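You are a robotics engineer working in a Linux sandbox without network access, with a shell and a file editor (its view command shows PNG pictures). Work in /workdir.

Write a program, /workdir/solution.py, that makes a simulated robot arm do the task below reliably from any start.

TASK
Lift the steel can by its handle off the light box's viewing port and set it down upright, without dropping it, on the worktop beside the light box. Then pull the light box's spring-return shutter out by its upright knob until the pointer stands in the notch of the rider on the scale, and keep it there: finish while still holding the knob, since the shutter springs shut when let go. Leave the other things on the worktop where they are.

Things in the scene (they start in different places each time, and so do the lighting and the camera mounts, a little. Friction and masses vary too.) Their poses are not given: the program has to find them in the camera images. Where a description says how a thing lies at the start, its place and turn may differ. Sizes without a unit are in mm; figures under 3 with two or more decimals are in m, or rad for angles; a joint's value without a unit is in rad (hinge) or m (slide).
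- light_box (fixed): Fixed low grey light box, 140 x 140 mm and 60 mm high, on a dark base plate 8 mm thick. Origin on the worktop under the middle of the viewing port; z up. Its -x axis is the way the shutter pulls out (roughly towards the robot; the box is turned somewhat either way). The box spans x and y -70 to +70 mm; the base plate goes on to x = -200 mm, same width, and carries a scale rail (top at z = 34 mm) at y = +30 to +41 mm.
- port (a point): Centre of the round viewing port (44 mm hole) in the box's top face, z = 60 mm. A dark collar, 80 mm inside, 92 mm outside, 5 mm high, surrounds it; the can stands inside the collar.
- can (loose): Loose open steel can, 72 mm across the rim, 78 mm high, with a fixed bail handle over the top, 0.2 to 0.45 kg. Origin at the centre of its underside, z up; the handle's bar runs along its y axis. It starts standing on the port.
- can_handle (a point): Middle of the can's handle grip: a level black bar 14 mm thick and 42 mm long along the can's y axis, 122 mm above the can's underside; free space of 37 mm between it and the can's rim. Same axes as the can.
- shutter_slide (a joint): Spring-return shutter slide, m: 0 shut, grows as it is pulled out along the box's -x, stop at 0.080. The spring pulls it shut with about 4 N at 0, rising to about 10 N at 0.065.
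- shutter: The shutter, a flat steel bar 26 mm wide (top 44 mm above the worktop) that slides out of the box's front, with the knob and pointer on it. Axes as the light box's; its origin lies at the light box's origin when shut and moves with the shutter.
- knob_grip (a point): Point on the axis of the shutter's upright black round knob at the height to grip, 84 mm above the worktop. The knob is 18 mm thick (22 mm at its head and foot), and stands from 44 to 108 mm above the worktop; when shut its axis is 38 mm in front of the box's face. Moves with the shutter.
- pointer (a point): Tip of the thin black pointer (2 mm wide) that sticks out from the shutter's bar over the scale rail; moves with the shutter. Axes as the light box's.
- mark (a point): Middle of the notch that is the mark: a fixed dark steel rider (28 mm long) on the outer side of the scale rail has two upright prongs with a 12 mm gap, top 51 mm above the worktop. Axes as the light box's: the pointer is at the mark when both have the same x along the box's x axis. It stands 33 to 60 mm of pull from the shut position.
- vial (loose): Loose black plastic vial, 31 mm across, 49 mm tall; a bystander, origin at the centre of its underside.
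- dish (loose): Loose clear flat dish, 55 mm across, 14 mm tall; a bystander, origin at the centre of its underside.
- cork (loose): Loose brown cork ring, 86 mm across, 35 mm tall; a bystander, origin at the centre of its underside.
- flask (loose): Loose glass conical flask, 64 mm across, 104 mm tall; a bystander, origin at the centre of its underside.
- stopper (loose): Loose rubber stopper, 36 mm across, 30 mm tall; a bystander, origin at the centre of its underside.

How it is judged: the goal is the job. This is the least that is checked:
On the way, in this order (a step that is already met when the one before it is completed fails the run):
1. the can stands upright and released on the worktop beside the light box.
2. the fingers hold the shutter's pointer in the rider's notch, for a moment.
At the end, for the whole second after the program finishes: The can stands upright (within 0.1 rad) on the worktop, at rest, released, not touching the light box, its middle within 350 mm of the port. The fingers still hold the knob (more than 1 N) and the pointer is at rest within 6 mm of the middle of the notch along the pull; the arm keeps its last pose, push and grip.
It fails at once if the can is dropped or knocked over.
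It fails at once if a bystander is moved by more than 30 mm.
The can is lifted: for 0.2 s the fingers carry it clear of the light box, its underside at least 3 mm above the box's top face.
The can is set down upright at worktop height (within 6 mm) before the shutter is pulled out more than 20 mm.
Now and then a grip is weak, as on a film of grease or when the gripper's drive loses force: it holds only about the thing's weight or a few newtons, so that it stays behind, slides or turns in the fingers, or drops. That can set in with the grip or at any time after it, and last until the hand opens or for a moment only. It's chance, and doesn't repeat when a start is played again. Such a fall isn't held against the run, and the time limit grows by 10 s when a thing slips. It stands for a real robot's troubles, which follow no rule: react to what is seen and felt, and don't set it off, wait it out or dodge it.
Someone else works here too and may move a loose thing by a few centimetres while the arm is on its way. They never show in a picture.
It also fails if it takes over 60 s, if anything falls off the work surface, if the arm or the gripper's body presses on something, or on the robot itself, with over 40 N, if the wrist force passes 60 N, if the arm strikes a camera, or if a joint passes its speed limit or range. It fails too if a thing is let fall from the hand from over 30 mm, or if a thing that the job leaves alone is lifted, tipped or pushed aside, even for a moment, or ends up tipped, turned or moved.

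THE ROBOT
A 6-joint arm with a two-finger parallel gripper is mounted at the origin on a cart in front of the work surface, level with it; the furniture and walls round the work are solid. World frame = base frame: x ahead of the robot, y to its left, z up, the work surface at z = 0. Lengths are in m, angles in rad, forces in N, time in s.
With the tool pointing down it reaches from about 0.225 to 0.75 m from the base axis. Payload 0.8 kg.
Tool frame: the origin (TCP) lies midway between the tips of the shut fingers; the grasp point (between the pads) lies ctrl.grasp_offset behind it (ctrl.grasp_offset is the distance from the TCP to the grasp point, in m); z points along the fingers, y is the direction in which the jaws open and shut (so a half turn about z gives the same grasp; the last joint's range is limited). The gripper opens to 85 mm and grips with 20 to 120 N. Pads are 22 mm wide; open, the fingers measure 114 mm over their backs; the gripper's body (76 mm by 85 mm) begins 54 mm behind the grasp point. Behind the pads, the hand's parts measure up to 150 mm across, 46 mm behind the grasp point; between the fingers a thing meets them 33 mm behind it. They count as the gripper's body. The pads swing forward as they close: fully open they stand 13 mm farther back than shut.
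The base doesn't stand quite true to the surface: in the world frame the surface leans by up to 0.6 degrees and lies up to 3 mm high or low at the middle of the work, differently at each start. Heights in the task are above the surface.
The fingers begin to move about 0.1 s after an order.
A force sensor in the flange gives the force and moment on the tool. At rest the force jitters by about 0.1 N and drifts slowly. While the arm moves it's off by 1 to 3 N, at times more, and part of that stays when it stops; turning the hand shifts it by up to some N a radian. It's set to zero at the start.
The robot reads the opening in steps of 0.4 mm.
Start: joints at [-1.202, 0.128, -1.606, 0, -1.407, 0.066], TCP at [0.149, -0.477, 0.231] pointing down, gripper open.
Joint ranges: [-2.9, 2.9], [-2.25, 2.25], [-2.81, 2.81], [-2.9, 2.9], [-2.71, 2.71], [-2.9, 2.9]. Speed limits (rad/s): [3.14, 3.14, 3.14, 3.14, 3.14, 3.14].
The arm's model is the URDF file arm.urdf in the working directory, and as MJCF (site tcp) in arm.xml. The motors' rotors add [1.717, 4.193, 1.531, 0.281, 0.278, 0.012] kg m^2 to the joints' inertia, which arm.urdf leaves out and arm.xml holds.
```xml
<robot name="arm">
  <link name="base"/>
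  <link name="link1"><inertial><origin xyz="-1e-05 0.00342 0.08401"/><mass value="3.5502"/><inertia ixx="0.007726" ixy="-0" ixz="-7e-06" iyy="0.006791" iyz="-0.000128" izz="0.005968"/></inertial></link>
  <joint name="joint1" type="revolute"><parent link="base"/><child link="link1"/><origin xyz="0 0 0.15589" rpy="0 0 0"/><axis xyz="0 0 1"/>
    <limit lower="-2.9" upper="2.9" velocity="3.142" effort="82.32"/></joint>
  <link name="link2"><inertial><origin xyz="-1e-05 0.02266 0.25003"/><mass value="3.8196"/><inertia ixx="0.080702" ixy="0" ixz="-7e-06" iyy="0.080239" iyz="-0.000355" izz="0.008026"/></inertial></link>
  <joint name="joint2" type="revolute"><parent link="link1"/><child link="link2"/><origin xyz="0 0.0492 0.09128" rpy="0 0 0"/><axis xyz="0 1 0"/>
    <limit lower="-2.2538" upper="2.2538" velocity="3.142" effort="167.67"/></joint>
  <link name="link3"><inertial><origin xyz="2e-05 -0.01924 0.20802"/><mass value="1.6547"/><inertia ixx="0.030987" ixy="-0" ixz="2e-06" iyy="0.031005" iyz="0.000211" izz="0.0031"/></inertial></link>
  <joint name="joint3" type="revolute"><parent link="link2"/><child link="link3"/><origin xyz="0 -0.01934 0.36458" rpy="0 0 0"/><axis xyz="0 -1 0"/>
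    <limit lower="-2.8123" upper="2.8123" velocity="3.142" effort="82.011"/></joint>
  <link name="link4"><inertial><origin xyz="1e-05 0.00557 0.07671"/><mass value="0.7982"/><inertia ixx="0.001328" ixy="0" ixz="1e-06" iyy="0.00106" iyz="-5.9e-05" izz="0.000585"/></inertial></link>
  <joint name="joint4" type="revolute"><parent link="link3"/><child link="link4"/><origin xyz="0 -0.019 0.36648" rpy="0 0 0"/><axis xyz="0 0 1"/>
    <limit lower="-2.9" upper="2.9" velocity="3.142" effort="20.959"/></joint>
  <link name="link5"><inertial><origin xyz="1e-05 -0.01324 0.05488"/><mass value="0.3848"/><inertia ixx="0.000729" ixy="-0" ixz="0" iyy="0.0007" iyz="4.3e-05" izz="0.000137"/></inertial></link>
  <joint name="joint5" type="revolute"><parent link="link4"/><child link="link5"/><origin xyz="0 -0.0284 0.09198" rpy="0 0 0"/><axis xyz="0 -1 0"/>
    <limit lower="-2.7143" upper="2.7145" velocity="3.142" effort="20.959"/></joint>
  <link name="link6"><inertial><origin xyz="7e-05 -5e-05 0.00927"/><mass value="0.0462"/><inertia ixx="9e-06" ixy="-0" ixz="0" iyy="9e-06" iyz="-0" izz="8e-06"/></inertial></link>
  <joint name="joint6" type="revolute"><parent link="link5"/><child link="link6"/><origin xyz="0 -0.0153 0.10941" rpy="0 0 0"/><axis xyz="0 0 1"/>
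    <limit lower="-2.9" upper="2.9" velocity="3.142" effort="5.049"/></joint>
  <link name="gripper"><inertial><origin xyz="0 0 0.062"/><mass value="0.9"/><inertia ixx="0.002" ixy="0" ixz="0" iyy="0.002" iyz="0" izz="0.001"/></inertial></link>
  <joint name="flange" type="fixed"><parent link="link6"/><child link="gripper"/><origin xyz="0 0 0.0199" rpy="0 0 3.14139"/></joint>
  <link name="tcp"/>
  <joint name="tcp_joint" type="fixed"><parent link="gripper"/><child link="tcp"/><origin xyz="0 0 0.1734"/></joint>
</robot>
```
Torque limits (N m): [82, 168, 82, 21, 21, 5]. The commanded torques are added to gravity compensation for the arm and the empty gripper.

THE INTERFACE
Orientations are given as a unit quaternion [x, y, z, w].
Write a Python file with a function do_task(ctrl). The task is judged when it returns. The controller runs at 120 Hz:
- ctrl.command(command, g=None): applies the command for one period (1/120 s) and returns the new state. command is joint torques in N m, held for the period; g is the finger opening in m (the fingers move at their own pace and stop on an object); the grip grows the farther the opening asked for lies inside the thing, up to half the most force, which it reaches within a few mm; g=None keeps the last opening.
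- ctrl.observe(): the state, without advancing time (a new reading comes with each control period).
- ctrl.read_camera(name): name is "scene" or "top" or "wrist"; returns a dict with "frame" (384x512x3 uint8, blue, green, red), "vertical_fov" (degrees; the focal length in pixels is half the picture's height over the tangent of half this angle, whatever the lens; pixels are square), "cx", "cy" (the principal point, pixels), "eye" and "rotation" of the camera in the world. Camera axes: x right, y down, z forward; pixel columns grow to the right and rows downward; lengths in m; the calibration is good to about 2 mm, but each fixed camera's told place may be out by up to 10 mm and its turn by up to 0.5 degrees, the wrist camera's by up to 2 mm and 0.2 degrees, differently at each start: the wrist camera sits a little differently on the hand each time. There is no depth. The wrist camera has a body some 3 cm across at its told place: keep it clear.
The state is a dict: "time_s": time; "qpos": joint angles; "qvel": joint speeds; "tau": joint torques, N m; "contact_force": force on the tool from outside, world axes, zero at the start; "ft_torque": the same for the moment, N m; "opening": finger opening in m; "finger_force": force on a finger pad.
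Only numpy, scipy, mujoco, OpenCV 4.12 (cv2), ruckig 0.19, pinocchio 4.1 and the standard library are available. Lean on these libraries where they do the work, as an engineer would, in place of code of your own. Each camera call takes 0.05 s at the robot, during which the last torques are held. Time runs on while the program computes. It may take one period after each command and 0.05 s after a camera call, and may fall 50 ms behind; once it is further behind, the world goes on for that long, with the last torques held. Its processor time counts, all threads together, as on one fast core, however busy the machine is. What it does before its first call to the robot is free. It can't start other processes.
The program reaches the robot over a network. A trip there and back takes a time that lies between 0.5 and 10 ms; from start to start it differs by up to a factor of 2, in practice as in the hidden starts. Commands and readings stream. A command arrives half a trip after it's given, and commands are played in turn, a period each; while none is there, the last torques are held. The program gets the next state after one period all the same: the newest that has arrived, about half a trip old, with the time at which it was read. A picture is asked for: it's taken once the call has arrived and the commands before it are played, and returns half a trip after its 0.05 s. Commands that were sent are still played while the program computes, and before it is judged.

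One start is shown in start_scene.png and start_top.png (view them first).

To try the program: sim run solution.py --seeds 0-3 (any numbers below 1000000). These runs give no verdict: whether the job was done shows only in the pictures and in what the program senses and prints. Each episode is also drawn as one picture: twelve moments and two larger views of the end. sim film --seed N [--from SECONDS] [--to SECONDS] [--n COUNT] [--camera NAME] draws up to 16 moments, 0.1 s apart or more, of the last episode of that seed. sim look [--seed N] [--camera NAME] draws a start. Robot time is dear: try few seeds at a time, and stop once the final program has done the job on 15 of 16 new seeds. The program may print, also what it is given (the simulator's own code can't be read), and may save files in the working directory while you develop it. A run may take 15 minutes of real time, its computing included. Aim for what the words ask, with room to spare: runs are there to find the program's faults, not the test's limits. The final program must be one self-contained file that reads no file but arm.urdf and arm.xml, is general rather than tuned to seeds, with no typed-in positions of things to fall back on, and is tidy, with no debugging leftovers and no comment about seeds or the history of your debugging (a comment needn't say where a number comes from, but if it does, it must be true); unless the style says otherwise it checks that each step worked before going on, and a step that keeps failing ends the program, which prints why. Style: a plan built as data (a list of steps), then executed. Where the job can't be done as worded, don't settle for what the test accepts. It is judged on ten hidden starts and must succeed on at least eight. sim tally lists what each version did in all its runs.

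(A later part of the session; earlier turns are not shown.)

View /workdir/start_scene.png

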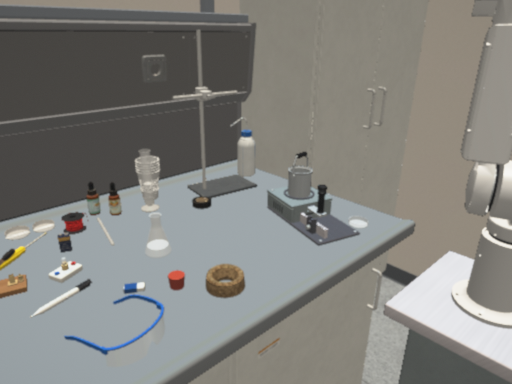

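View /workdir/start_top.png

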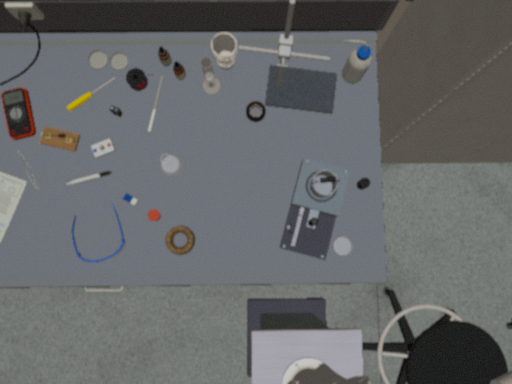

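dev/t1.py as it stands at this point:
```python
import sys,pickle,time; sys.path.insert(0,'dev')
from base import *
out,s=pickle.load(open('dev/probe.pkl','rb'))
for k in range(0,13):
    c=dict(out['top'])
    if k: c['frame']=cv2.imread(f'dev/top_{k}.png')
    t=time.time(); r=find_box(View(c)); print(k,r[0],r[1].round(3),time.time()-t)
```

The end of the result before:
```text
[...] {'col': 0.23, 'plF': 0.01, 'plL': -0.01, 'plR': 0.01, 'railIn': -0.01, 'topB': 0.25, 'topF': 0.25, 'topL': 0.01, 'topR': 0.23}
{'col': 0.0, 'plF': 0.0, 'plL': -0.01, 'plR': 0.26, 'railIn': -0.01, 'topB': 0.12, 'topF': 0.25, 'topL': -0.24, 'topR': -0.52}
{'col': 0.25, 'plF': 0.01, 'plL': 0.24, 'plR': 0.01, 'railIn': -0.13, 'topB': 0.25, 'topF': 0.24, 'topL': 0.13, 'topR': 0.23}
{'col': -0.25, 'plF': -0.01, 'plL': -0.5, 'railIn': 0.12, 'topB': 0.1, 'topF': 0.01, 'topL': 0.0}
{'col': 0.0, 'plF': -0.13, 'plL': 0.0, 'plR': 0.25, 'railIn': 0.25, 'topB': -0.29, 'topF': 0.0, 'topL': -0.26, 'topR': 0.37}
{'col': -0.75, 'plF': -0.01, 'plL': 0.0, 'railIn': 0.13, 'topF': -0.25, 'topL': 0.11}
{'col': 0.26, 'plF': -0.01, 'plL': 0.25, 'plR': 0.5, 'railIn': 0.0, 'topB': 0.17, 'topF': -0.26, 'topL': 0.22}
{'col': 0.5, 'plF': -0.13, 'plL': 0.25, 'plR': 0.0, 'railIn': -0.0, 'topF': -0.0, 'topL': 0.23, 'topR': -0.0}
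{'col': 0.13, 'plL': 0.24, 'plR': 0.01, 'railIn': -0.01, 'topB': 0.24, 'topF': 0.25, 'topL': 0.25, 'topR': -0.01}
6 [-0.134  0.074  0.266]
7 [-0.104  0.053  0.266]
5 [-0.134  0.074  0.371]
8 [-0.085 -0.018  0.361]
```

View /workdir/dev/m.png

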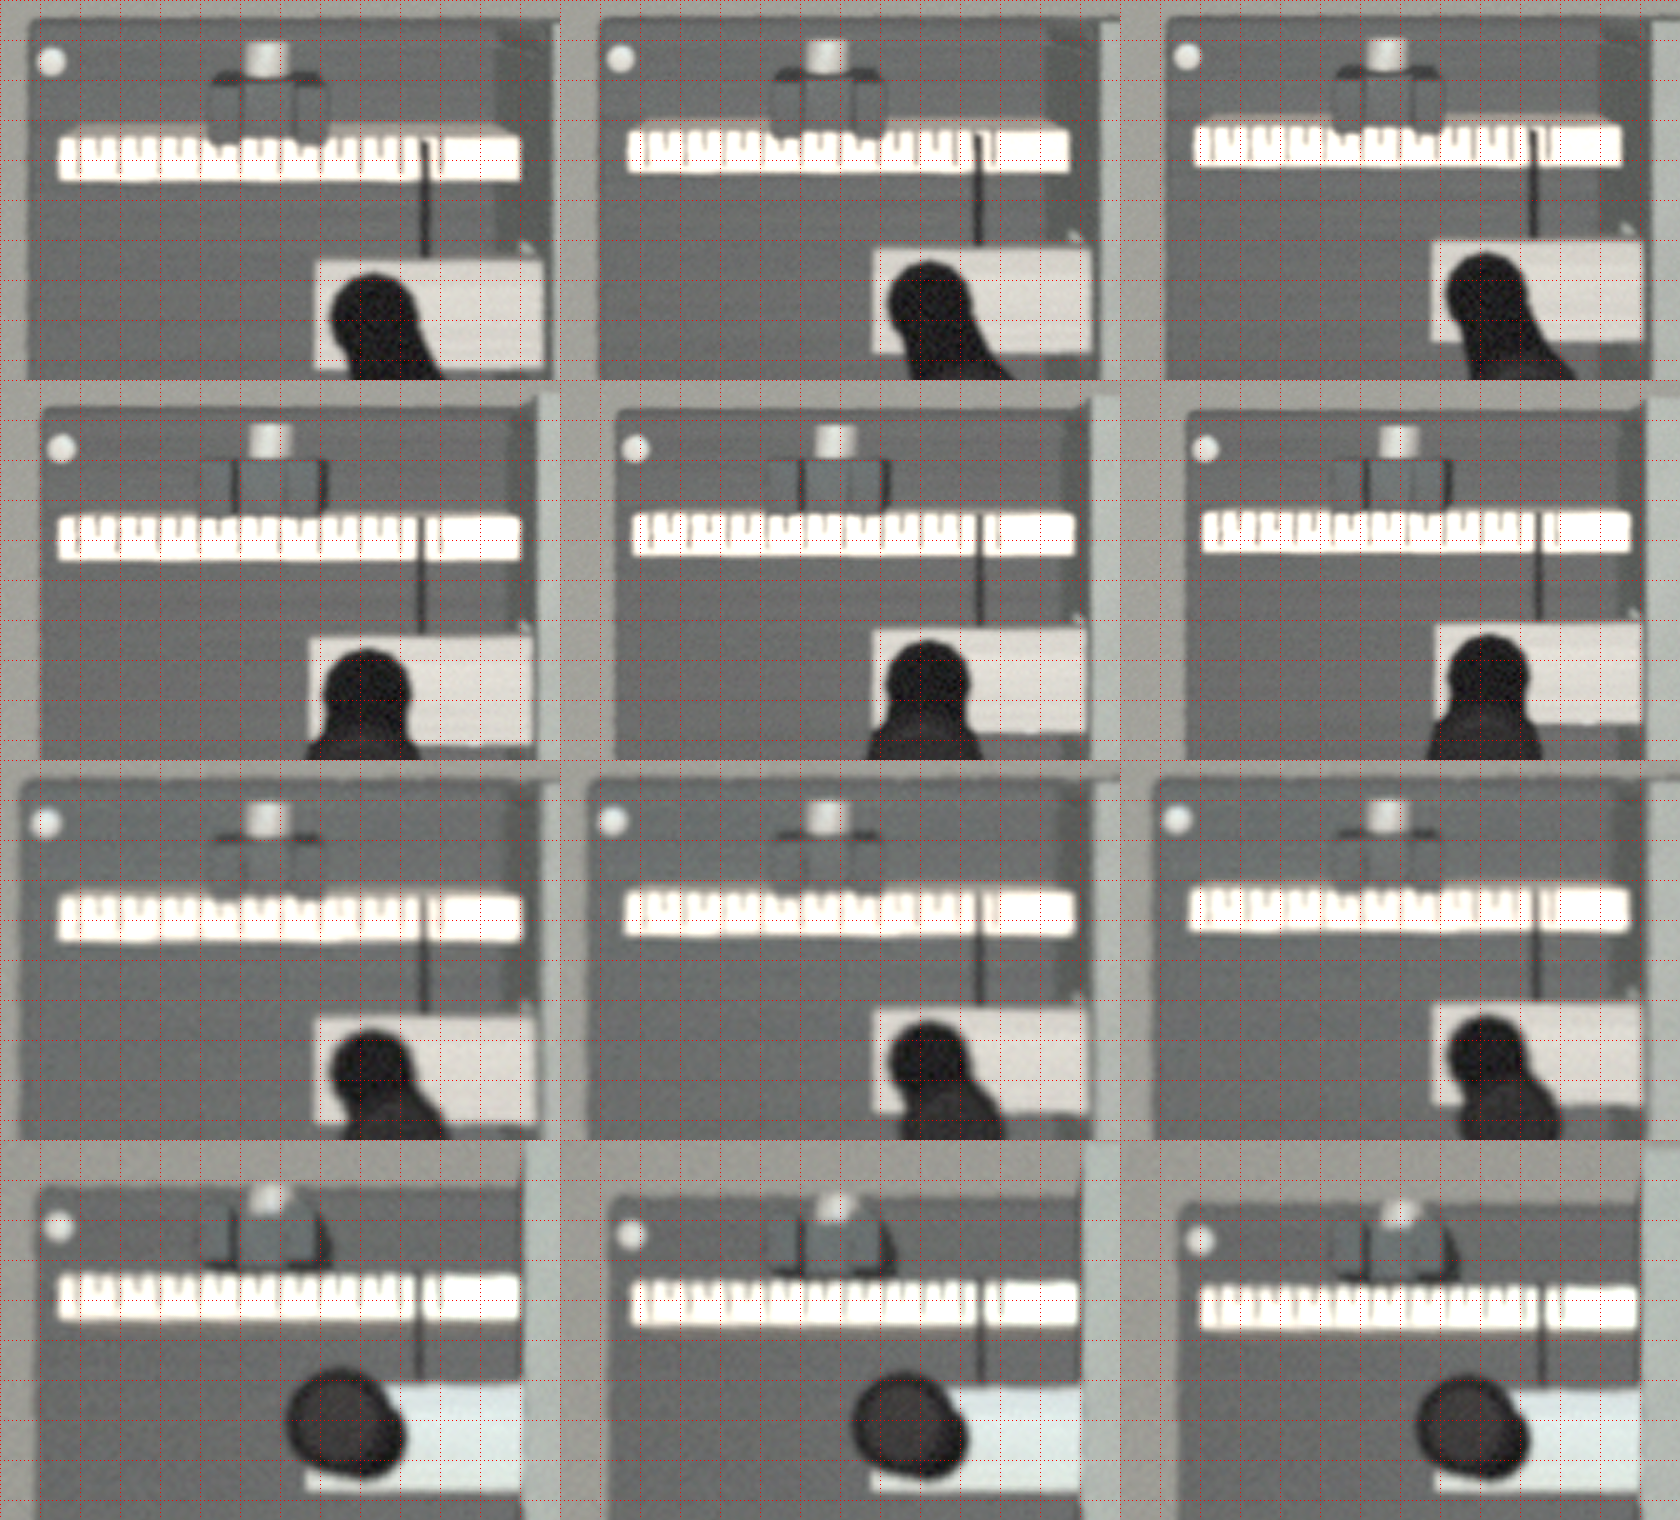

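```bash
cd /workdir; cat > solution.py <<'E'
"""Move the can off the light box, then pull the shutter to the mark and hold it there.

The job is the list PLAN at the end of this file. Each step checks its own result;
one that fails is backed out of, and the plan resumes from an earlier step.
Lengths are in m. A hand pose is (x, y, z, yaw) with the fingers pointing down.
"""
from collections import Counter, namedtuple

import cv2
import mujoco
import numpy as np
from ruckig import ControlInterface, InputParameter, OutputParameter, Result, Ruckig
from scipy.ndimage import gaussian_filter1d
from scipy.optimize import least_squares
from scipy.spatial.transform import Rotation

DT = 1 / 120
X, Y, Z = np.eye(3)

# The light box, in its own frame.
BOX_TOP = 0.060
KNOB = np.array([-0.108, 0.0, 0.084])
POINTER_SHUT_X = -0.095
POINTER_Z = 0.043
SCREW_Z = 0.028             # the rider's thumbscrew, in line with the middle of the notch
PULL_RANGE = (0.028, 0.065)

# The can, in its own frame.
CAN_RADIUS = 0.036
RIM_Z = 0.078
RIM_WIDTH = 0.003
BAR_Z = 0.122
BAR_RADIUS = 0.007
BAR_LENGTH = 0.042

VIEW_HEIGHT = 0.25          # of the fingertips; clears the can standing on the box
BAR_DEPTH = 0.005           # how far behind the grasp point the bar is gripped
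LIFT = 0.022
OPEN, AJAR, SHUT = 0.085, 0.050, 0.0
MAX_REACH = 0.73
MAX_WRIST_TURN = 2.6
BUMP_FORCE = 25.0
MAX_TRIES = 4


class StepFailed(Exception):
    """A step's check showed that it did not work."""


def require(condition, complaint):
    if not condition:
        raise StepFailed(complaint)


# ---------------------------------------------------------------- geometry

def rot_z(angle):
    c, s = np.cos(angle), np.sin(angle)
    return np.array([[c, -s, 0], [s, c, 0], [0, 0, 1.0]])


def axes(pose):
    """Rotation of a thing whose pose is (x, y, z, yaw, lean about x, lean about y)."""
    return rot_z(pose[3]) @ Rotation.from_rotvec([pose[4], pose[5], 0]).as_matrix()


def to_world(pose, points):
    return np.asarray(points) @ axes(pose).T + pose[:3]


def to_local(pose, points):
    return (points - pose[:3]) @ axes(pose)


def lattice(xs, ys, zs):
    return np.stack(np.meshgrid(xs, ys, zs, indexing="ij"), -1)


def spokes(count):
    angles = np.arange(count) * 2 * np.pi / count
    return np.c_[np.cos(angles), np.sin(angles), np.zeros(count)]


# ---------------------------------------------------------------- the arm

class Arm:
    """Inverse dynamics plus joint PID, following straight-line moves of the hand."""
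    KP = np.array([1700.0, 3200, 1400, 190, 200, 12])
    KD = np.array([125.0, 235, 92, 12, 13, 0.55])
    KI = 5.0 * KP
    KI_SLIDE = 12000.0
    TAU_MAX = 0.8 * np.array([82.0, 168, 82, 21, 21, 5])
    TURN_RADIUS = 0.2       # path length that a radian of yaw counts as

    def __init__(self, ctrl):
        self.ctrl = ctrl
        self.model = mujoco.MjModel.from_xml_path("arm.xml")
        self.model.opt.gravity[:] = 0
        self.data = mujoco.MjData(self.model)
        self.state = ctrl.observe()
        self.q_ref = np.array(self.state["qpos"])
        self.v_ref = np.zeros(6)
        self.integral = np.zeros(6)
        self.force = np.array(self.state["contact_force"])
        self.grip = OPEN
        self.slide_axis = None  # while holding a guided thing: the one direction it can move in
        position, rotation = self.forward(self.q_ref)
        self.pose = np.r_[position, np.arctan2(rotation[1, 0], rotation[0, 0])]

    def forward(self, q):
        self.data.qpos[:] = q
        mujoco.mj_kinematics(self.model, self.data)
        return self.data.site_xpos[0].copy(), self.data.site_xmat[0].reshape(3, 3).copy()

    def jacobian(self):
        """At the joint angles last given to forward()."""
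        jac = np.zeros((6, 6))
        mujoco.mj_comPos(self.model, self.data)
        mujoco.mj_jacSite(self.model, self.data, jac[:3], jac[3:], 0)
        return jac

    def inverse(self, pose):
        """Joint angles for a hand pose close to the present one."""
        q, goal = self.q_ref, rot_z(pose[3]) @ np.diag([1.0, -1, -1])
        for _ in range(2):
            position, rotation = self.forward(q)
            turn = Rotation.from_matrix(goal @ rotation.T).as_rotvec()
            q = q + np.linalg.solve(self.jacobian(), np.r_[pose[:3] - position, turn])
        return q

    @property
    def tcp(self):
        return self.forward(self.state["qpos"])[0]

    def skeleton(self):
        """The joints' centres from shoulder to fingertips."""
        tip = self.tcp
        return np.vstack([self.data.xpos[2:], tip])

    def tick(self, q=None):
        """One control period, towards joint angles q or holding still."""
        q = self.q_ref if q is None else q
        v = (q - self.q_ref) / DT
        error = self.q_ref - self.state["qpos"]
        if self.slide_axis is None:
            self.integral += self.KI * error * DT
        else:
            self.forward(q)
            along = self.slide_axis @ self.jacobian()[:3]
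            self.integral += self.KI_SLIDE * along * (along @ error) * DT
        self.integral = np.clip(self.integral, -0.4 * self.TAU_MAX, 0.4 * self.TAU_MAX)
        self.data.qpos[:], self.data.qvel[:] = q, v
        self.data.qacc[:] = np.clip((v - self.v_ref) / DT, -15, 15)
        mujoco.mj_inverse(self.model, self.data)
        tau = (self.data.qfrc_inverse + self.integral
               + self.KP * error + self.KD * (self.v_ref - self.state["qvel"]))
        self.q_ref, self.v_ref = q, v
        self.state = self.ctrl.command(np.clip(tau, -self.TAU_MAX, self.TAU_MAX), self.grip)
        self.force = self.force + 0.3 * (self.state["contact_force"] - self.force)

    def wait(self, seconds):
        for _ in range(round(seconds / DT)):
            self.tick()

    def move(self, position, yaw=None, speed=0.35, accel=1.0, until=None, bump=BUMP_FORCE):
        """Move in a line. Brakes and returns True if until() comes true; brakes and fails on a bump."""
        start, force = self.pose, self.force
        delta = np.r_[position, start[3] if yaw is None else yaw] - start
        length = max(np.linalg.norm(delta[:3]), self.TURN_RADIUS * abs(delta[3]), 1e-5)
        ruckig, now, then = Ruckig(1, DT), InputParameter(1), OutputParameter(1)
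        now.target_position, now.max_velocity = [length], [speed]
        now.max_acceleration, now.max_jerk = [accel], [8 * accel]
        stopped = bumped = False
        result = Result.Working
        while result == Result.Working:
            result = ruckig.update(now, then)
            then.pass_to_input(now)
            self.pose = start + delta * then.new_position[0] / length
            self.tick(self.inverse(self.pose))
            bumped = bumped or np.linalg.norm(self.force - force) > bump
            if not stopped and (bumped or (until is not None and until())):
                stopped = True
                now.control_interface = ControlInterface.Velocity
                now.max_acceleration, now.max_jerk = [2.5], [80.0]
        require(not bumped, "the hand met an unexpected force")
        return stopped

    def set_fingers(self, opening):
        """Order an opening and wait until the fingers have come to rest."""
        self.grip = opening
        self.wait(0.2)
        for _ in range(20):
            before = self.state["opening"]
            self.wait(0.1)
            if abs(self.state["opening"] - before) < 0.0005:
                break


# ---------------------------------------------------------------- vision

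class View:
    """A picture and its camera; mount = (turn, shift) corrects the told pose, in camera axes."""

    def __init__(self, shot, mount=np.zeros(6)):
        self.frame = shot["frame"]
        self.log = np.log(cv2.cvtColor(self.frame, cv2.COLOR_BGR2GRAY).astype(np.float32) + 10)
        self.focal = self.frame.shape[0] / 2 / np.tan(np.radians(shot["vertical_fov"]) / 2)
        self.centre = np.array([shot["cx"], shot["cy"]])
        self.told = np.array(shot["eye"]), Rotation.from_quat(shot["rotation"]).as_matrix()
        self.set_mount(mount)

    def set_mount(self, mount):
        eye, rotation = self.told
        self.eye = eye + rotation @ mount[3:]
        self.rotation = rotation @ Rotation.from_rotvec(mount[:3]).as_matrix()

    def project(self, points):
        local = (points - self.eye) @ self.rotation
        return self.centre + self.focal * local[..., :2] / local[..., 2:]

    def sample(self, points, image=None):
        """Log brightness (or the given image) at a 2-D array of world points."""
        return cv2.remap(self.log if image is None else image, self.project(points).astype(np.float32),
                         None, cv2.INTER_LINEAR, borderMode=cv2.BORDER_REPLICATE)


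def match_template(views, template, xs, ys, z, yaws, cap):
    """Best (score, pose) of a template over a grid of places and turns; the score is at most 1.

    A template is a list of level groups of (lighter point, darker point) pairs.
    Each pair counts up to a log contrast of cap, and the worst view decides.
    """
    cell = xs[1] - xs[0]
    pad = int(max(np.linalg.norm(group[..., :2], axis=-1).max() for group in template) / cell) + 2
    wide = [v[0] + cell * np.arange(-pad, len(v) + pad) for v in (xs, ys)]
    layers = [[view.sample(lattice(*wide, [z + group[0, 0, 2]])[:, :, 0]) for group in template]
              for view in views]
    n, m = len(xs), len(ys)
    best = (-np.inf, None)
    for yaw in yaws:
        scores = np.zeros((len(views), n, m), np.float32)
        for g, group in enumerate(template):
            for (a, b), (c, d) in pad + np.round((group @ rot_z(yaw).T)[..., :2] / cell).astype(int):
                for score, layer in zip(scores, layers):
                    contrast = layer[g][a:a + n, b:b + m] - layer[g][c:c + n, d:d + m]
                    score += np.clip(contrast, -cap, cap) / (cap * len(group) * len(template))
        score = scores.min(0)
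        i, j = np.unravel_index(score.argmax(), score.shape)
        if score[i, j] > best[0]:
            best = (score[i, j], np.array([xs[i], ys[j], z, yaw, 0, 0]))
    return best


def match_edges(view, pose, edges, reach):
    """Look up to reach pixels across each (point, tangent, lighter side) for a brightness step."""
    point, tangent, lighter = edges.transpose(1, 0, 2)
    pixel, ahead, aside = (view.project(to_world(pose, point + 0.001 * d)) for d in (0, tangent, lighter))
    normal = (ahead - pixel)[:, ::-1] * [1, -1]
    normal *= (np.sign(((aside - pixel) * normal).sum(1)) / np.linalg.norm(normal, axis=1))[:, None]
    steps = np.arange(-reach - 1, reach + 1.01, 0.25)
    rays = pixel[:, None] + steps[:, None] * normal[:, None]
    profile = cv2.remap(view.log, rays.astype(np.float32), None, cv2.INTER_CUBIC, borderMode=cv2.BORDER_REPLICATE)
    slope = 4 * gaussian_filter1d(profile, 3, axis=1, order=1)
    offset = steps[slope.argmax(1)]
    found = (slope.max(1) > 0.025) & (np.abs(offset) <= reach)
    return point[found], (pixel + offset[:, None] * normal)[found], normal[found]


def fit_outline(views, outline, guess, spread, reaches, breathe):
    """Fit a pose (6 numbers, or 12 with the camera mount) so that outline(pose, view) lies on edges.

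    Returns the fit and the share of the outline that is within a pixel of an edge.
    breathe() is called now and then to keep the arm under control.
    """
    def misfit(x):
        parts = []
        for view, (points, pixels, normals) in zip(views, matches):
            if len(x) > 6:
                view.set_mount(x[6:])
            parts.append(((view.project(to_world(x, points)) - pixels) * normals).sum(1))
        return np.concatenate(parts)

    x = guess
    for reach in reaches:
        outlines = [outline(x, view) for view in views]
        matches = [match_edges(view, x, edges, reach) for view, edges in zip(views, outlines)]
        x = least_squares(lambda x: np.r_[misfit(x), 0.5 * (x - guess) / spread], x, x_scale=spread,
                          loss="soft_l1", f_scale=0.5, max_nfev=8, callback=lambda _: breathe()).x
        errors = misfit(x)
    return x, (np.abs(errors) < 1).sum() / sum(map(len, outlines))


def straight_edge(start, end, lighter, count=10):
    tangent = np.subtract(end, start) / np.linalg.norm(np.subtract(end, start))
    return [(point, tangent, lighter) for point in np.linspace(start, end, count)]


def round_edge(radius, z, lighter_outside, count=24):
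    return [(radius * d + z * Z, np.cross(Z, d), d if lighter_outside else -d) for d in spokes(count)]


def box_template():
    """The light box from above: white rail, dark base plate, dark collar, black knob."""
    xs = np.linspace(-0.18, -0.09, 6)
    rail = [((x, 0.0355, 0.034), (x, 0.0355 + side, 0.034)) for x in xs for side in (-0.014, 0.014)]
    plate = [((x, side * 0.078, 0.008), (x, side * 0.062, 0.008)) for x in xs for side in (-1, 1)]
    plate += [((-0.208, y, 0.008), (-0.192, y, 0.008)) for y in np.linspace(-0.05, 0.05, 6)]
    collar = [(0.055 * d + BOX_TOP * Z, 0.043 * d + BOX_TOP * Z) for d in spokes(12)]
    head = KNOB + 0.016 * Z
    knob = [(head + 0.03 * d, head) for d in spokes(6)]
    return [np.array(group) for group in (rail, plate, collar, knob)]


def box_outline(pose, view):
    """Edges of the base plate, the rail, the top face's front and the collar."""
    return np.array(straight_edge((-0.19, 0.07, 0.008), (-0.09, 0.07, 0.008), Y)
                    + straight_edge((-0.19, -0.07, 0.008), (-0.09, -0.07, 0.008), -Y)
                    + straight_edge((-0.2, -0.06, 0.008), (-0.2, 0.06, 0.008), -X)
                    + straight_edge((-0.18, 0.03, 0.034), (-0.1, 0.03, 0.034), Y)
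                    + straight_edge((-0.07, -0.065, BOX_TOP), (-0.07, -0.02, BOX_TOP), X, 6)
                    + straight_edge((-0.07, 0.045, BOX_TOP), (-0.07, 0.065, BOX_TOP), X, 4)
                    + round_edge(0.046, BOX_TOP + 0.005, True))


def bar_template():
    """The can's black handle bar from above."""
    sides = [((side * 0.012, y, BAR_Z), (side * 0.003, y, BAR_Z))
             for y in np.linspace(-0.016, 0.016, 5) for side in (-1, 1)]
    ends = [((x, side * 0.028, BAR_Z), (x, side * 0.016, BAR_Z)) for x in (-0.003, 0.003) for side in (-1, 1)]
    return [np.array(sides + ends)]


def can_outline(pose, view):
    """The bar's silhouette as this view sees it, and both edges of the bright rim."""
    centre = BAR_Z * Z
    sight = (to_local(pose, view.eye) - centre) * [1, 0, 1]
    sight /= np.linalg.norm(sight)
    across = np.cross(Y, sight)
    edges = round_edge(CAN_RADIUS, RIM_Z, False) + round_edge(CAN_RADIUS - RIM_WIDTH, RIM_Z, True)
    for side in (-1, 1):
        flank, end = centre + side * BAR_RADIUS * across, centre + side * BAR_LENGTH / 2 * Y
        edges += straight_edge(flank - 0.017 * Y, flank + 0.017 * Y, side * across)
        edges += straight_edge(end - 0.006 * across, end + 0.006 * across, side * Y, 2)
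    return np.array(edges)


def find_rim(view, base):
    """Where the can's underside is, from its bright rim, searching around and below base."""
    middle = CAN_RADIUS - RIM_WIDTH / 2
    rings = np.vstack([r * spokes(28) for r in (middle, middle - RIM_WIDTH, middle + RIM_WIDTH)]) + RIM_Z * Z
    sideways = np.arange(-0.012, 0.0121, 0.0015)
    bases = base + lattice(sideways, sideways, np.arange(-0.028, 0.0081, 0.002)).reshape(-1, 3)
    rim, inside, outside = np.split(view.sample(bases[:, None] + rings), 3, axis=1)
    score = np.clip(rim - np.maximum(inside, outside), 0, 0.15).mean(1) / 0.15
    require(score.max() > 0.2, "the can's rim is not where it should be")
    return bases[score.argmax()]


def find_stripe(view, box, xs, ys, z, width, sign):
    """Box x of the brightest (sign 1) or darkest (sign -1) stripe of this width, and its contrast."""
    profile = sign * view.sample(to_world(box, lattice(xs, ys, [z])[:, :, 0])).mean(1)
    half = round(width / 2 / (xs[1] - xs[0]))
    kernel = np.r_[-np.ones(half), np.ones(2 * half + 1) * 2 * half / (2 * half + 1), -np.ones(half)] / (2 * half)
    response = np.convolve(profile, kernel, "valid")
    return xs[2 * half + response.argmax()], response.max()


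def read_scale(view, box):
    """Box x of the pointer and of the notch."""
    xs = np.arange(-0.18, -0.085, 0.00025)
    pointer, dark = find_stripe(view, box, xs, np.linspace(0.017, 0.035, 19), POINTER_Z, 0.002, -1)
    notch, bright = find_stripe(view, box, xs, np.linspace(0.058, 0.063, 6), SCREW_Z, 0.010, 1)
    require(dark > 0.15, "the pointer is not to be seen")
    require(bright > 0.15, "the rider is not to be seen")
    require(PULL_RANGE[0] < POINTER_SHUT_X - notch < PULL_RANGE[1], "the rider seems out of its range")
    return pointer, notch


class Worktop:
    """Map of the clutter on the scale's side of the box, in the box's frame, from the top camera."""
    CELL = 0.004
    XS, YS = np.arange(-0.26, 0.28, CELL), np.arange(-0.08, 0.40, CELL)

    def __init__(self, box):
        self.box = box  # as the top camera sees it, so that the camera's own error cancels
        self.cells = lattice(self.XS, self.YS, [0.0])[:, :, 0]
        self.on_box = (self.cells[..., 1] < 0.088) & (np.abs(self.cells[..., 0] + 0.065) < 0.155)
        self.taken = np.ones(self.on_box.shape, bool)

    def update(self, top, skeleton):
        """Take in a new picture, except where the arm, with the can under it, hides the worktop."""
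        shadow = np.zeros(top.log.shape, np.uint8)
        chain = np.vstack([skeleton, skeleton[-1] - BAR_Z * Z])
        radii = [0.11] * (len(chain) - 2) + [0.06]
        for a, b, radius in zip(chain, chain[1:], radii):
            width = 2 * radius * top.focal / (top.eye[2] - max(a[2], b[2]))
            cv2.line(shadow, *top.project(np.array([a, b])).astype(int).tolist(), 1, int(width))
        points = to_world(self.box, self.cells)
        seen = (top.sample(points, shadow) == 0) & ~self.on_box
        colour = top.sample(points, np.log(cv2.GaussianBlur(top.frame.astype(np.float32), (0, 0), 1) + 10))
        odd = np.abs(colour - np.median(colour[seen], axis=0)).max(-1) > 0.09
        self.taken = np.where(seen, odd, self.taken & ~self.on_box)

    def best_spot(self, box, start):
        """The place beside the box, and the way there from start, with most room for the can."""
        room = cv2.distanceTransform((~self.taken).astype(np.uint8), cv2.DIST_L2, 5) * self.CELL - CAN_RADIUS
        spots = self.cells[(np.abs(self.cells[..., 0]) < 0.15) & (np.abs(self.cells[..., 1] - 0.195) < 0.065)]
        spots = spots[np.linalg.norm(to_world(box, spots)[:, :2], axis=1) < MAX_REACH]
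        require(len(spots), "no place beside the box is within reach")
        ways = start + np.linspace(0.5, 1, 6)[:, None, None] * (spots - start)
        i, j = (np.clip(np.round((ways[..., k] - v[0]) / self.CELL).astype(int), 0, len(v) - 1)
                for k, v in enumerate((self.XS, self.YS)))
        room = room[i, j].min(0)
        merit = (np.minimum(room, 0.06) + 0.5 * np.minimum(spots[:, 1], 0.145)
                 - 0.1 * np.linalg.norm((spots - start)[:, :2], axis=1))
        best = merit.argmax()
        require(room[best] > 0.01, "there is no room for the can beside the box")
        return to_world(box, spots[best]), room[best]


# ---------------------------------------------------------------- the steps

class Job:
    """The steps, and what they learn about the scene."""

    def __init__(self, ctrl):
        self.ctrl = ctrl
        self.arm = Arm(ctrl)
        self.mount = np.zeros(6)
        self.box = self.worktop = None
        self.can = None         # pose of the can when last seen
        self.can_near = None    # where to look for it
        self.spot = None
        self.hang = None        # from the fingertips down to the can's underside
        self.notch = None
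        self.gap = None         # finger opening when the grip was taken

    def look(self, camera="wrist", settle=0.15):
        self.arm.wait(settle)
        view = View(self.ctrl.read_camera(camera), self.mount if camera == "wrist" else np.zeros(6))
        self.arm.state = self.ctrl.observe()
        return view

    @property
    def scale_side(self):
        """Hand yaw that puts the camera over the scale and the jaws along the pull."""
        return self.box[3] + np.pi / 2

    def rise(self, height=VIEW_HEIGHT):
        if self.arm.pose[2] < height - 0.001:
            self.arm.move(np.r_[self.arm.pose[:2], height])

    def take_grip(self, thinnest, thickest, name):
        self.arm.set_fingers(SHUT)
        self.gap = self.arm.state["opening"]
        require(thinnest < self.gap < thickest, f"the fingers closed to {self.gap * 1000:.0f} mm, not on the {name}")
        require(not self.grip_lost(), f"the grip on the {name} is weak")

    def grip_lost(self):
        state = self.arm.state
        return abs(state["opening"] - self.gap) > 0.005 or state["finger_force"] < 10

    def find_box(self):
        top = self.look("top", settle=0)
        score, self.box = match_template([top], box_template(), np.arange(0.36, 0.8, 0.004),
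                                         np.arange(-0.4, 0.5, 0.004), 0.0, np.radians(np.arange(-45, 46, 3)), 0.2)
        require(score > 0.55, "the light box is not to be seen from above")
        self.worktop = Worktop(self.box.copy())
        self.worktop.update(top, self.arm.skeleton())

    def measure_box(self):
        """Fit the box and the wrist camera's mount to views taken with the hand turned two ways."""
        views = []
        for x, y, turn in ((-0.12, 0.0, 0.0), (-0.14, -0.02, np.pi / 2), (-0.05, -0.03, np.pi / 2)):
            self.arm.move(to_world(self.box, (x, y, VIEW_HEIGHT)), self.box[3] + turn, speed=0.4)
            views.append(self.look())
        spread = np.array([0.02, 0.02, 0.003, 0.05, 0.006, 0.006] + [0.002] * 3 + [0.0012] * 3)
        guess = self.box.copy()
        _, guess = match_template(views, box_template(), guess[0] + np.arange(-0.03, 0.03, 0.002),
                                  guess[1] + np.arange(-0.03, 0.03, 0.002), 0.0, [guess[3]], 0.5)
        fit, share = fit_outline(views, box_outline, np.r_[guess, self.mount], spread, (7, 4, 2), self.arm.tick)
        require(share > 0.5, "the light box's edges do not fit the pictures")
        self.box, self.mount = fit[:6], fit[6:]
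        self.worktop.box[3] = self.box[3]
        self.can_near = self.box[:3]

    def find_can(self):
        """Find the can standing on the box or on the worktop, from two views."""
        self.rise()
        views = []
        for x in (-0.065, 0.0):
            self.arm.move(np.r_[self.can_near[:2], VIEW_HEIGHT] + rot_z(self.box[3]) @ [x, -0.04, 0], self.scale_side)
            views.append(self.look())
        span, matches = np.arange(-0.08, 0.08, 0.002), []
        for level in (BOX_TOP, 0.0):
            matches.append(match_template(views, bar_template(), self.can_near[0] + span, self.can_near[1] + span,
                                          self.box[2] + level, np.radians(np.arange(-90, 90, 10)), 0.7))
            self.arm.tick()
        score, guess = max(matches, key=lambda match: match[0])
        require(score > 0.5, "no upright can's handle is to be seen")
        self.fit_can(views, guess, 0.005)

    def fit_can(self, views, guess, height_spread):
        spread = np.array([0.01, 0.01, height_spread, 0.2, 0.03, 0.03])
        can, share = fit_outline(views, can_outline, guess, spread, (6, 4, 2, 2), self.arm.tick)
        require(share > 0.4, "the can's edges do not fit the pictures")
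        self.can, self.can_near = can, can[:3]

    def grip_handle(self):
        arm = self.arm
        bearing = np.arctan2(self.can[1], self.can[0])
        yaw = self.scale_side + (self.can[3] - self.box[3] + np.pi / 2) % np.pi - np.pi / 2
        if yaw - bearing > MAX_WRIST_TURN:
            yaw -= np.pi
        tips = to_world(self.can, BAR_Z * Z) - (self.ctrl.grasp_offset + BAR_DEPTH) * Z
        arm.move(tips + 0.06 * Z, yaw)
        self.check_can_in_place()
        arm.move(tips, speed=0.15, bump=8.0)
        self.hang = tips[2] - self.check_can_in_place()[2]
        self.take_grip(0.009, 0.019, "handle")

    def check_can_in_place(self):
        expected = to_world(self.can, RIM_Z * Z) - RIM_Z * Z
        base = find_rim(self.look(), expected)
        require(np.linalg.norm((base - expected)[:2]) < 0.005 and abs(base[2] - expected[2]) < 0.007,
                "the can is no longer where it was seen")
        return base

    def choose_spot(self):
        self.worktop.update(self.look("top", settle=0), self.arm.skeleton())
        self.spot, room = self.worktop.best_spot(self.box, to_local(self.box, self.can[:3]) * [1, 1, 0])
        print(f"  the spot leaves {room * 1000:.0f} mm round the can")

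    def lift_can(self):
        arm = self.arm
        arm.move(arm.pose[:3] + LIFT * Z, speed=0.12, accel=0.6, until=self.grip_lost)
        require(not self.grip_lost(), "the grip on the handle gave way")
        expected = arm.tcp - self.hang * Z
        sag = expected[2] - find_rim(self.look(settle=0.05), expected)[2]
        require(sag < 0.007, f"the can slid {sag * 1000:.0f} mm in the fingers")

    def carry_can(self):
        """A grip that weakens on the way is no reason to stop over the box's edge; an empty hand is."""
        arm = self.arm
        empty = arm.move(np.r_[self.spot[:2], arm.pose[2]], speed=0.25, accel=0.8,
                         until=lambda: arm.state["opening"] < self.gap - 0.006, bump=10.0)
        self.can_near = arm.tcp
        require(not empty, "the can slipped out of the fingers")

    def lower_to(self, level):
        """Lower the can until it is felt to stand, on a surface expected at this height."""
        arm = self.arm
        rest, hanging = level + self.hang, arm.force[2]

        def landed():
            return arm.force[2] - hanging > 7.0

        return ((arm.pose[2] > rest + 0.02
                 and arm.move(np.r_[arm.pose[:2], rest + 0.02], speed=0.15, accel=0.8, until=landed))
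                or arm.move(np.r_[arm.pose[:2], rest - 0.008], speed=0.035, accel=0.5, until=landed))

    def set_can_down(self):
        felt = self.lower_to(self.spot[2])
        height = self.arm.tcp[2] - self.hang - self.spot[2]
        print(f"  touch-down {'felt' if felt else 'not felt'}, {height * 1000:+.1f} mm from where expected")
        require(height < 0.026, "the can met something above the worktop")
        self.let_go()

    def check_can_stands(self):
        self.find_can()
        place, lean = to_local(self.box, self.can[:3]), np.hypot(*self.can[4:6])
        print(f"  the can stands at {np.round(place * 1000)} mm in the box's frame, leaning {lean:.2f} rad")
        require(abs(place[2]) < 0.012 and lean < 0.08, "the can does not stand upright on the worktop")
        require(place[1] > 0.075 + CAN_RADIUS, "the can is not clear of the light box")

    def find_mark(self):
        arm = self.arm
        above = to_world(self.box, (-0.15, -0.01, 0.135))
        arm.move(np.r_[above[:2], max(arm.pose[2], above[2])], self.scale_side)
        arm.grip = AJAR
        arm.move(above)
        pointer, self.notch = read_scale(self.look(), self.box)
        require(abs(pointer - POINTER_SHUT_X) < 0.004, "the pointer is not at the shut position")
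        print(f"  the notch is {(pointer - self.notch) * 1000:.1f} mm of pull away")

    def knob_grip(self, pull=0.0):
        return to_world(self.box, KNOB - pull * X - self.ctrl.grasp_offset * Z)

    def grip_knob(self):
        arm = self.arm
        arm.move(self.knob_grip() + 0.065 * Z)
        arm.move(self.knob_grip(), speed=0.12, bump=8.0)
        arm.wait(0.1)
        arm.slide_axis = axes(self.box)[:, 0]
        self.take_grip(0.014, 0.026, "knob")

    def pull_to_mark(self):
        """Pull, then trim until one picture shows the pointer in the middle of the notch."""
        pull = POINTER_SHUT_X - self.notch
        for _ in range(4):
            self.arm.move(self.knob_grip(pull), speed=0.06, accel=0.3, until=self.grip_lost)
            require(not self.grip_lost(), "the grip on the knob gave way")
            pointer, notch = read_scale(self.look(settle=0.35), self.box)
            print(f"  the pointer is {(pointer - notch) * 1000:+.1f} mm from the middle of the notch")
            if abs(pointer - notch) < 0.001:
                return
            require(abs(pointer - notch) < 0.008, "the shutter did not follow the hand")
            pull += pointer - notch
        raise StepFailed("the pointer does not settle in the notch")

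    def check_holding(self):
        pointer, notch = read_scale(self.look(settle=0.4), self.box)
        self.arm.wait(0.15)
        require(not self.grip_lost(), "the grip on the knob gave way")
        require(abs(pointer - notch) < 0.002, "the pointer drifted from the notch")

    # Ways to back out of a failed step.

    def let_go(self):
        self.arm.set_fingers(AJAR if self.arm.grip == SHUT else self.arm.grip)
        self.arm.move(self.arm.pose[:3] + 0.04 * Z)
        self.arm.grip = OPEN

    def put_can_back(self):
        """Stand the can on what is under it, if it is still between the fingers, and let go."""
        if self.arm.state["opening"] > self.gap - 0.006:
            over_box = to_local(self.box, self.arm.tcp)[1] < 0.07 + CAN_RADIUS
            self.lower_to(self.box[2] + (BOX_TOP if over_box else 0.0))
        self.let_go()

    def return_shutter(self):
        """Ease the shutter shut before letting go, so that it does not slam."""
        arm = self.arm
        if arm.slide_axis is not None:
            arm.move(self.knob_grip(), speed=0.08, accel=0.4)
            arm.set_fingers(AJAR)
            arm.slide_axis = None
        self.rise(self.box[2] + 0.135)


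Step = namedtuple("Step", "name action back_out resume_at", defaults=(None, None))

PLAN = [
    Step("find the light box", Job.find_box),
    Step("measure the light box", Job.measure_box),
    Step("find the can", Job.find_can),
    Step("grip the handle", Job.grip_handle, Job.let_go, "find the can"),
    Step("choose a free spot", Job.choose_spot, Job.let_go, "find the can"),
    Step("lift the can", Job.lift_can, Job.put_can_back, "find the can"),
    Step("carry the can", Job.carry_can, Job.put_can_back, "find the can"),
    Step("set the can down", Job.set_can_down, Job.let_go, "find the can"),
    Step("check that the can stands", Job.check_can_stands, None, "find the can"),
    Step("find the mark", Job.find_mark),
    Step("grip the knob", Job.grip_knob, Job.return_shutter, "find the mark"),
    Step("pull to the mark", Job.pull_to_mark, Job.return_shutter, "find the mark"),
    Step("check the hold", Job.check_holding, Job.return_shutter, "find the mark"),
]


def execute(plan, job):
    names = [step.name for step in plan]
    failures = Counter()
    index = 0
    while index < len(plan):
        step = plan[index]
        print(f"{job.arm.state['time_s']:5.1f} s  {step.name}")
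        try:
            step.action(job)
            index += 1
        except StepFailed as failure:
            print(f"  failed: {failure}")
            failures[step.name] += 1
            if step.back_out is not None:
                step.back_out(job)
            require(failures[step.name] < MAX_TRIES, f"'{step.name}' failed {MAX_TRIES} times: {failure}")
            index = names.index(step.resume_at or step.name)


def do_task(ctrl):
    cv2.setNumThreads(1)
    job = Job(ctrl)
    try:
        execute(PLAN, job)
        print("Done: the can stands on the worktop and the pointer is held in the notch.")
    except StepFailed as failure:
        job.arm.wait(0.3)
        print(f"Gave up: {failure}")
E
cat > dev/t3.py <<'E'
import sys,pickle,time; sys.path.insert(0,'.')
from solution import *
d=pickle.load(open('dev/cap_604_-13.pkl','rb'))
V=[View(s[0]) for s in d['shots']]
T=time.time
top=View(d['top'])
t=T();score,box=match_template([top], box_template(), np.arange(0.36, 0.8, 0.004),np.arange(-0.4, 0.5, 0.004), 0.0, np.radians(np.arange(-45, 46, 3)), 0.2);print(score,box,T()-t)
views=[V[9],V[5],V[0]]
t=T();s,g=match_template(views, box_template(), box[0] + np.arange(-0.03, 0.03, 0.002), box[1] + np.arange(-0.03, 0.03, 0.002), 0.0, [box[3]], 0.5);print(s,g,T()-t)
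spread = np.array([0.02, 0.02, 0.003, 0.05, 0.006, 0.006] + [0.002] * 3 + [0.0012] * 3)
t=T();fit,share=fit_outline(views,box_outline,np.r_[g,np.zeros(6)],spread,(7,4,2),lambda:None);print(fit.round(4),share,T()-t)
for v in V: v.set_mount(fit[6:])
B=fit[:6]
span=np.arange(-.08,.08,.002)
for lv in (0,.06):
    t=T();s,g=match_template([V[0],V[3]],bar_template(),B[0]+span,B[1]+span,B[2]+lv,np.radians(np.arange(-90,90,10)),.7);print(s,g,T()-t)
t=T();c,share=fit_outline([V[0],V[3]],can_outline,g,np.array([0.01, 0.01, .005, 0.2, 0.03, 0.03]),(6,4,2,2),lambda:None);print(c.round(4),to_local(B,c[:3]),share,T()-t)
for k in (0,1,2,3): t=T();print(find_rim(V[k],c[:3])-c[:3],T()-t)
for k in (5,6,7): print(read_scale(V[k],B))
ims=[]
for k in (0,3,2):
    v=V[k]; im=cv2.resize(v.frame,None,fx=5,fy=5,interpolation=cv2.INTER_CUBIC)
    for u in v.project(to_world(c,can_outline(c,v)[:,0])): cv2.circle(im,tuple(((u+.5)*5).astype(int).tolist()),1,(0,0,255),-1)
    u=(v.project(c[:3]+.09*Z)*5).astype(int); ims.append(im[u[1]-280:u[1]+280,u[0]-280:u[0]+280])
cv2.imwrite('dev/m.png',np.hstack(ims))
ims=[]
for k in range(13):
    sh=dict(d['top'])
    if k: sh['frame']=cv2.imread(f'dev/top_{k}.png')
    top=View(sh);score,box=match_template([top], box_template(), np.arange(0.36, 0.8, 0.004),np.arange(-0.4, 0.5, 0.004), 0.0, np.radians(np.arange(-45, 46, 3)), 0.2)
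    w=Worktop(box); w.update(top,np.array([[0,0,.2],[.1,-.4,.5],[.1,-.4,.2]])); sp,room=w.best_spot(box,np.zeros(3)); l=to_local(box,sp); print(k,l.round(3),room)
    im=top.sample(to_world(box,w.cells),top.frame); im[w.taken,2]=255
    cv2.circle(im,(int((l[1]-w.YS[0])/.004),int((l[0]-w.XS[0])/.004)),9,(0,255,0)); ims.append(cv2.resize(im[::-1,::-1],None,fx=2,fy=2))
ims.append(ims[0]*0)
cv2.imwrite('dev/m2.png',np.vstack([np.hstack(ims[:7]),np.hstack(ims[7:])]))
E
python dev/t3.py
```

View /workdir/dev/m.png

View /workdir/dev/m2.png

```text
0.96058315 [ 0.604      -0.016       0.         -0.31415927  0.          0.        ] 0.16178274154663086
0.82164997 [ 0.596      -0.014       0.         -0.31415927  0.          0.        ] 0.07296133041381836
[ 5.990e-01 -1.200e-02 -1.000e-04 -2.897e-01  1.070e-02  4.000e-04
  7.000e-04  5.000e-04  2.200e-03  1.000e-04 -1.700e-03 -3.000e-04] 0.8783783783783784 0.0908055305480957
0.4845923 [ 6.01007806e-01 -3.60039032e-02 -7.73641823e-05 -1.57079633e+00
  0.00000000e+00  0.00000000e+00] 0.01647019386291504
0.99999976 [ 0.59700781 -0.0180039   0.05992264  0.          0.          0.        ] 0.016446590423583984
[ 6.002e-01 -1.180e-02  6.050e-02  1.980e-02  1.660e-02  3.000e-04] [0.00110026 0.00122595 0.06057978] 0.8472222222222222 0.05753898620605469
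[ 0.00000000e+00 -1.50000000e-03 -2.77555756e-17] 0.2228832244873047
[ 0.00000000e+00 -1.50000000e-03 -2.77555756e-17] 0.04845690727233887
[ 0.00000000e+00 -1.50000000e-03 -2.77555756e-17] 0.06260442733764648
[ 0.00000000e+00 -1.50000000e-03 -2.77555756e-17] 0.038385868072509766
(np.float64(-0.09474999999999992), np.float64(-0.13299999999999995))
(np.float64(-0.09474999999999992), np.float64(-0.13274999999999995))
(np.float64(-0.09449999999999992), np.float64(-0.13274999999999995))
0 [0.    0.148 0.   ] 0.08623879
1 [0.    0.148 0.   ] 0.13200001
2 [0.    0.148 0.   ] 0.09993799
3 [0.    0.148 0.   ] 0.116725594
4 [-0.024  0.148  0.   ] 0.06066359
5 [0.024 0.132 0.   ] 0.042399995
6 [-0.012  0.148  0.   ] 0.064787604
7 [0.    0.148 0.   ] 0.072725594
8 [-0.044  0.14   0.   ] 0.060750388
9 [0.    0.148 0.   ] 0.13337678
10 [-0.004  0.148  0.   ] 0.060787603
11 [0.    0.148 0.   ] 0.09426358
12 [-0.044  0.148  0.   ] 0.063088395
```

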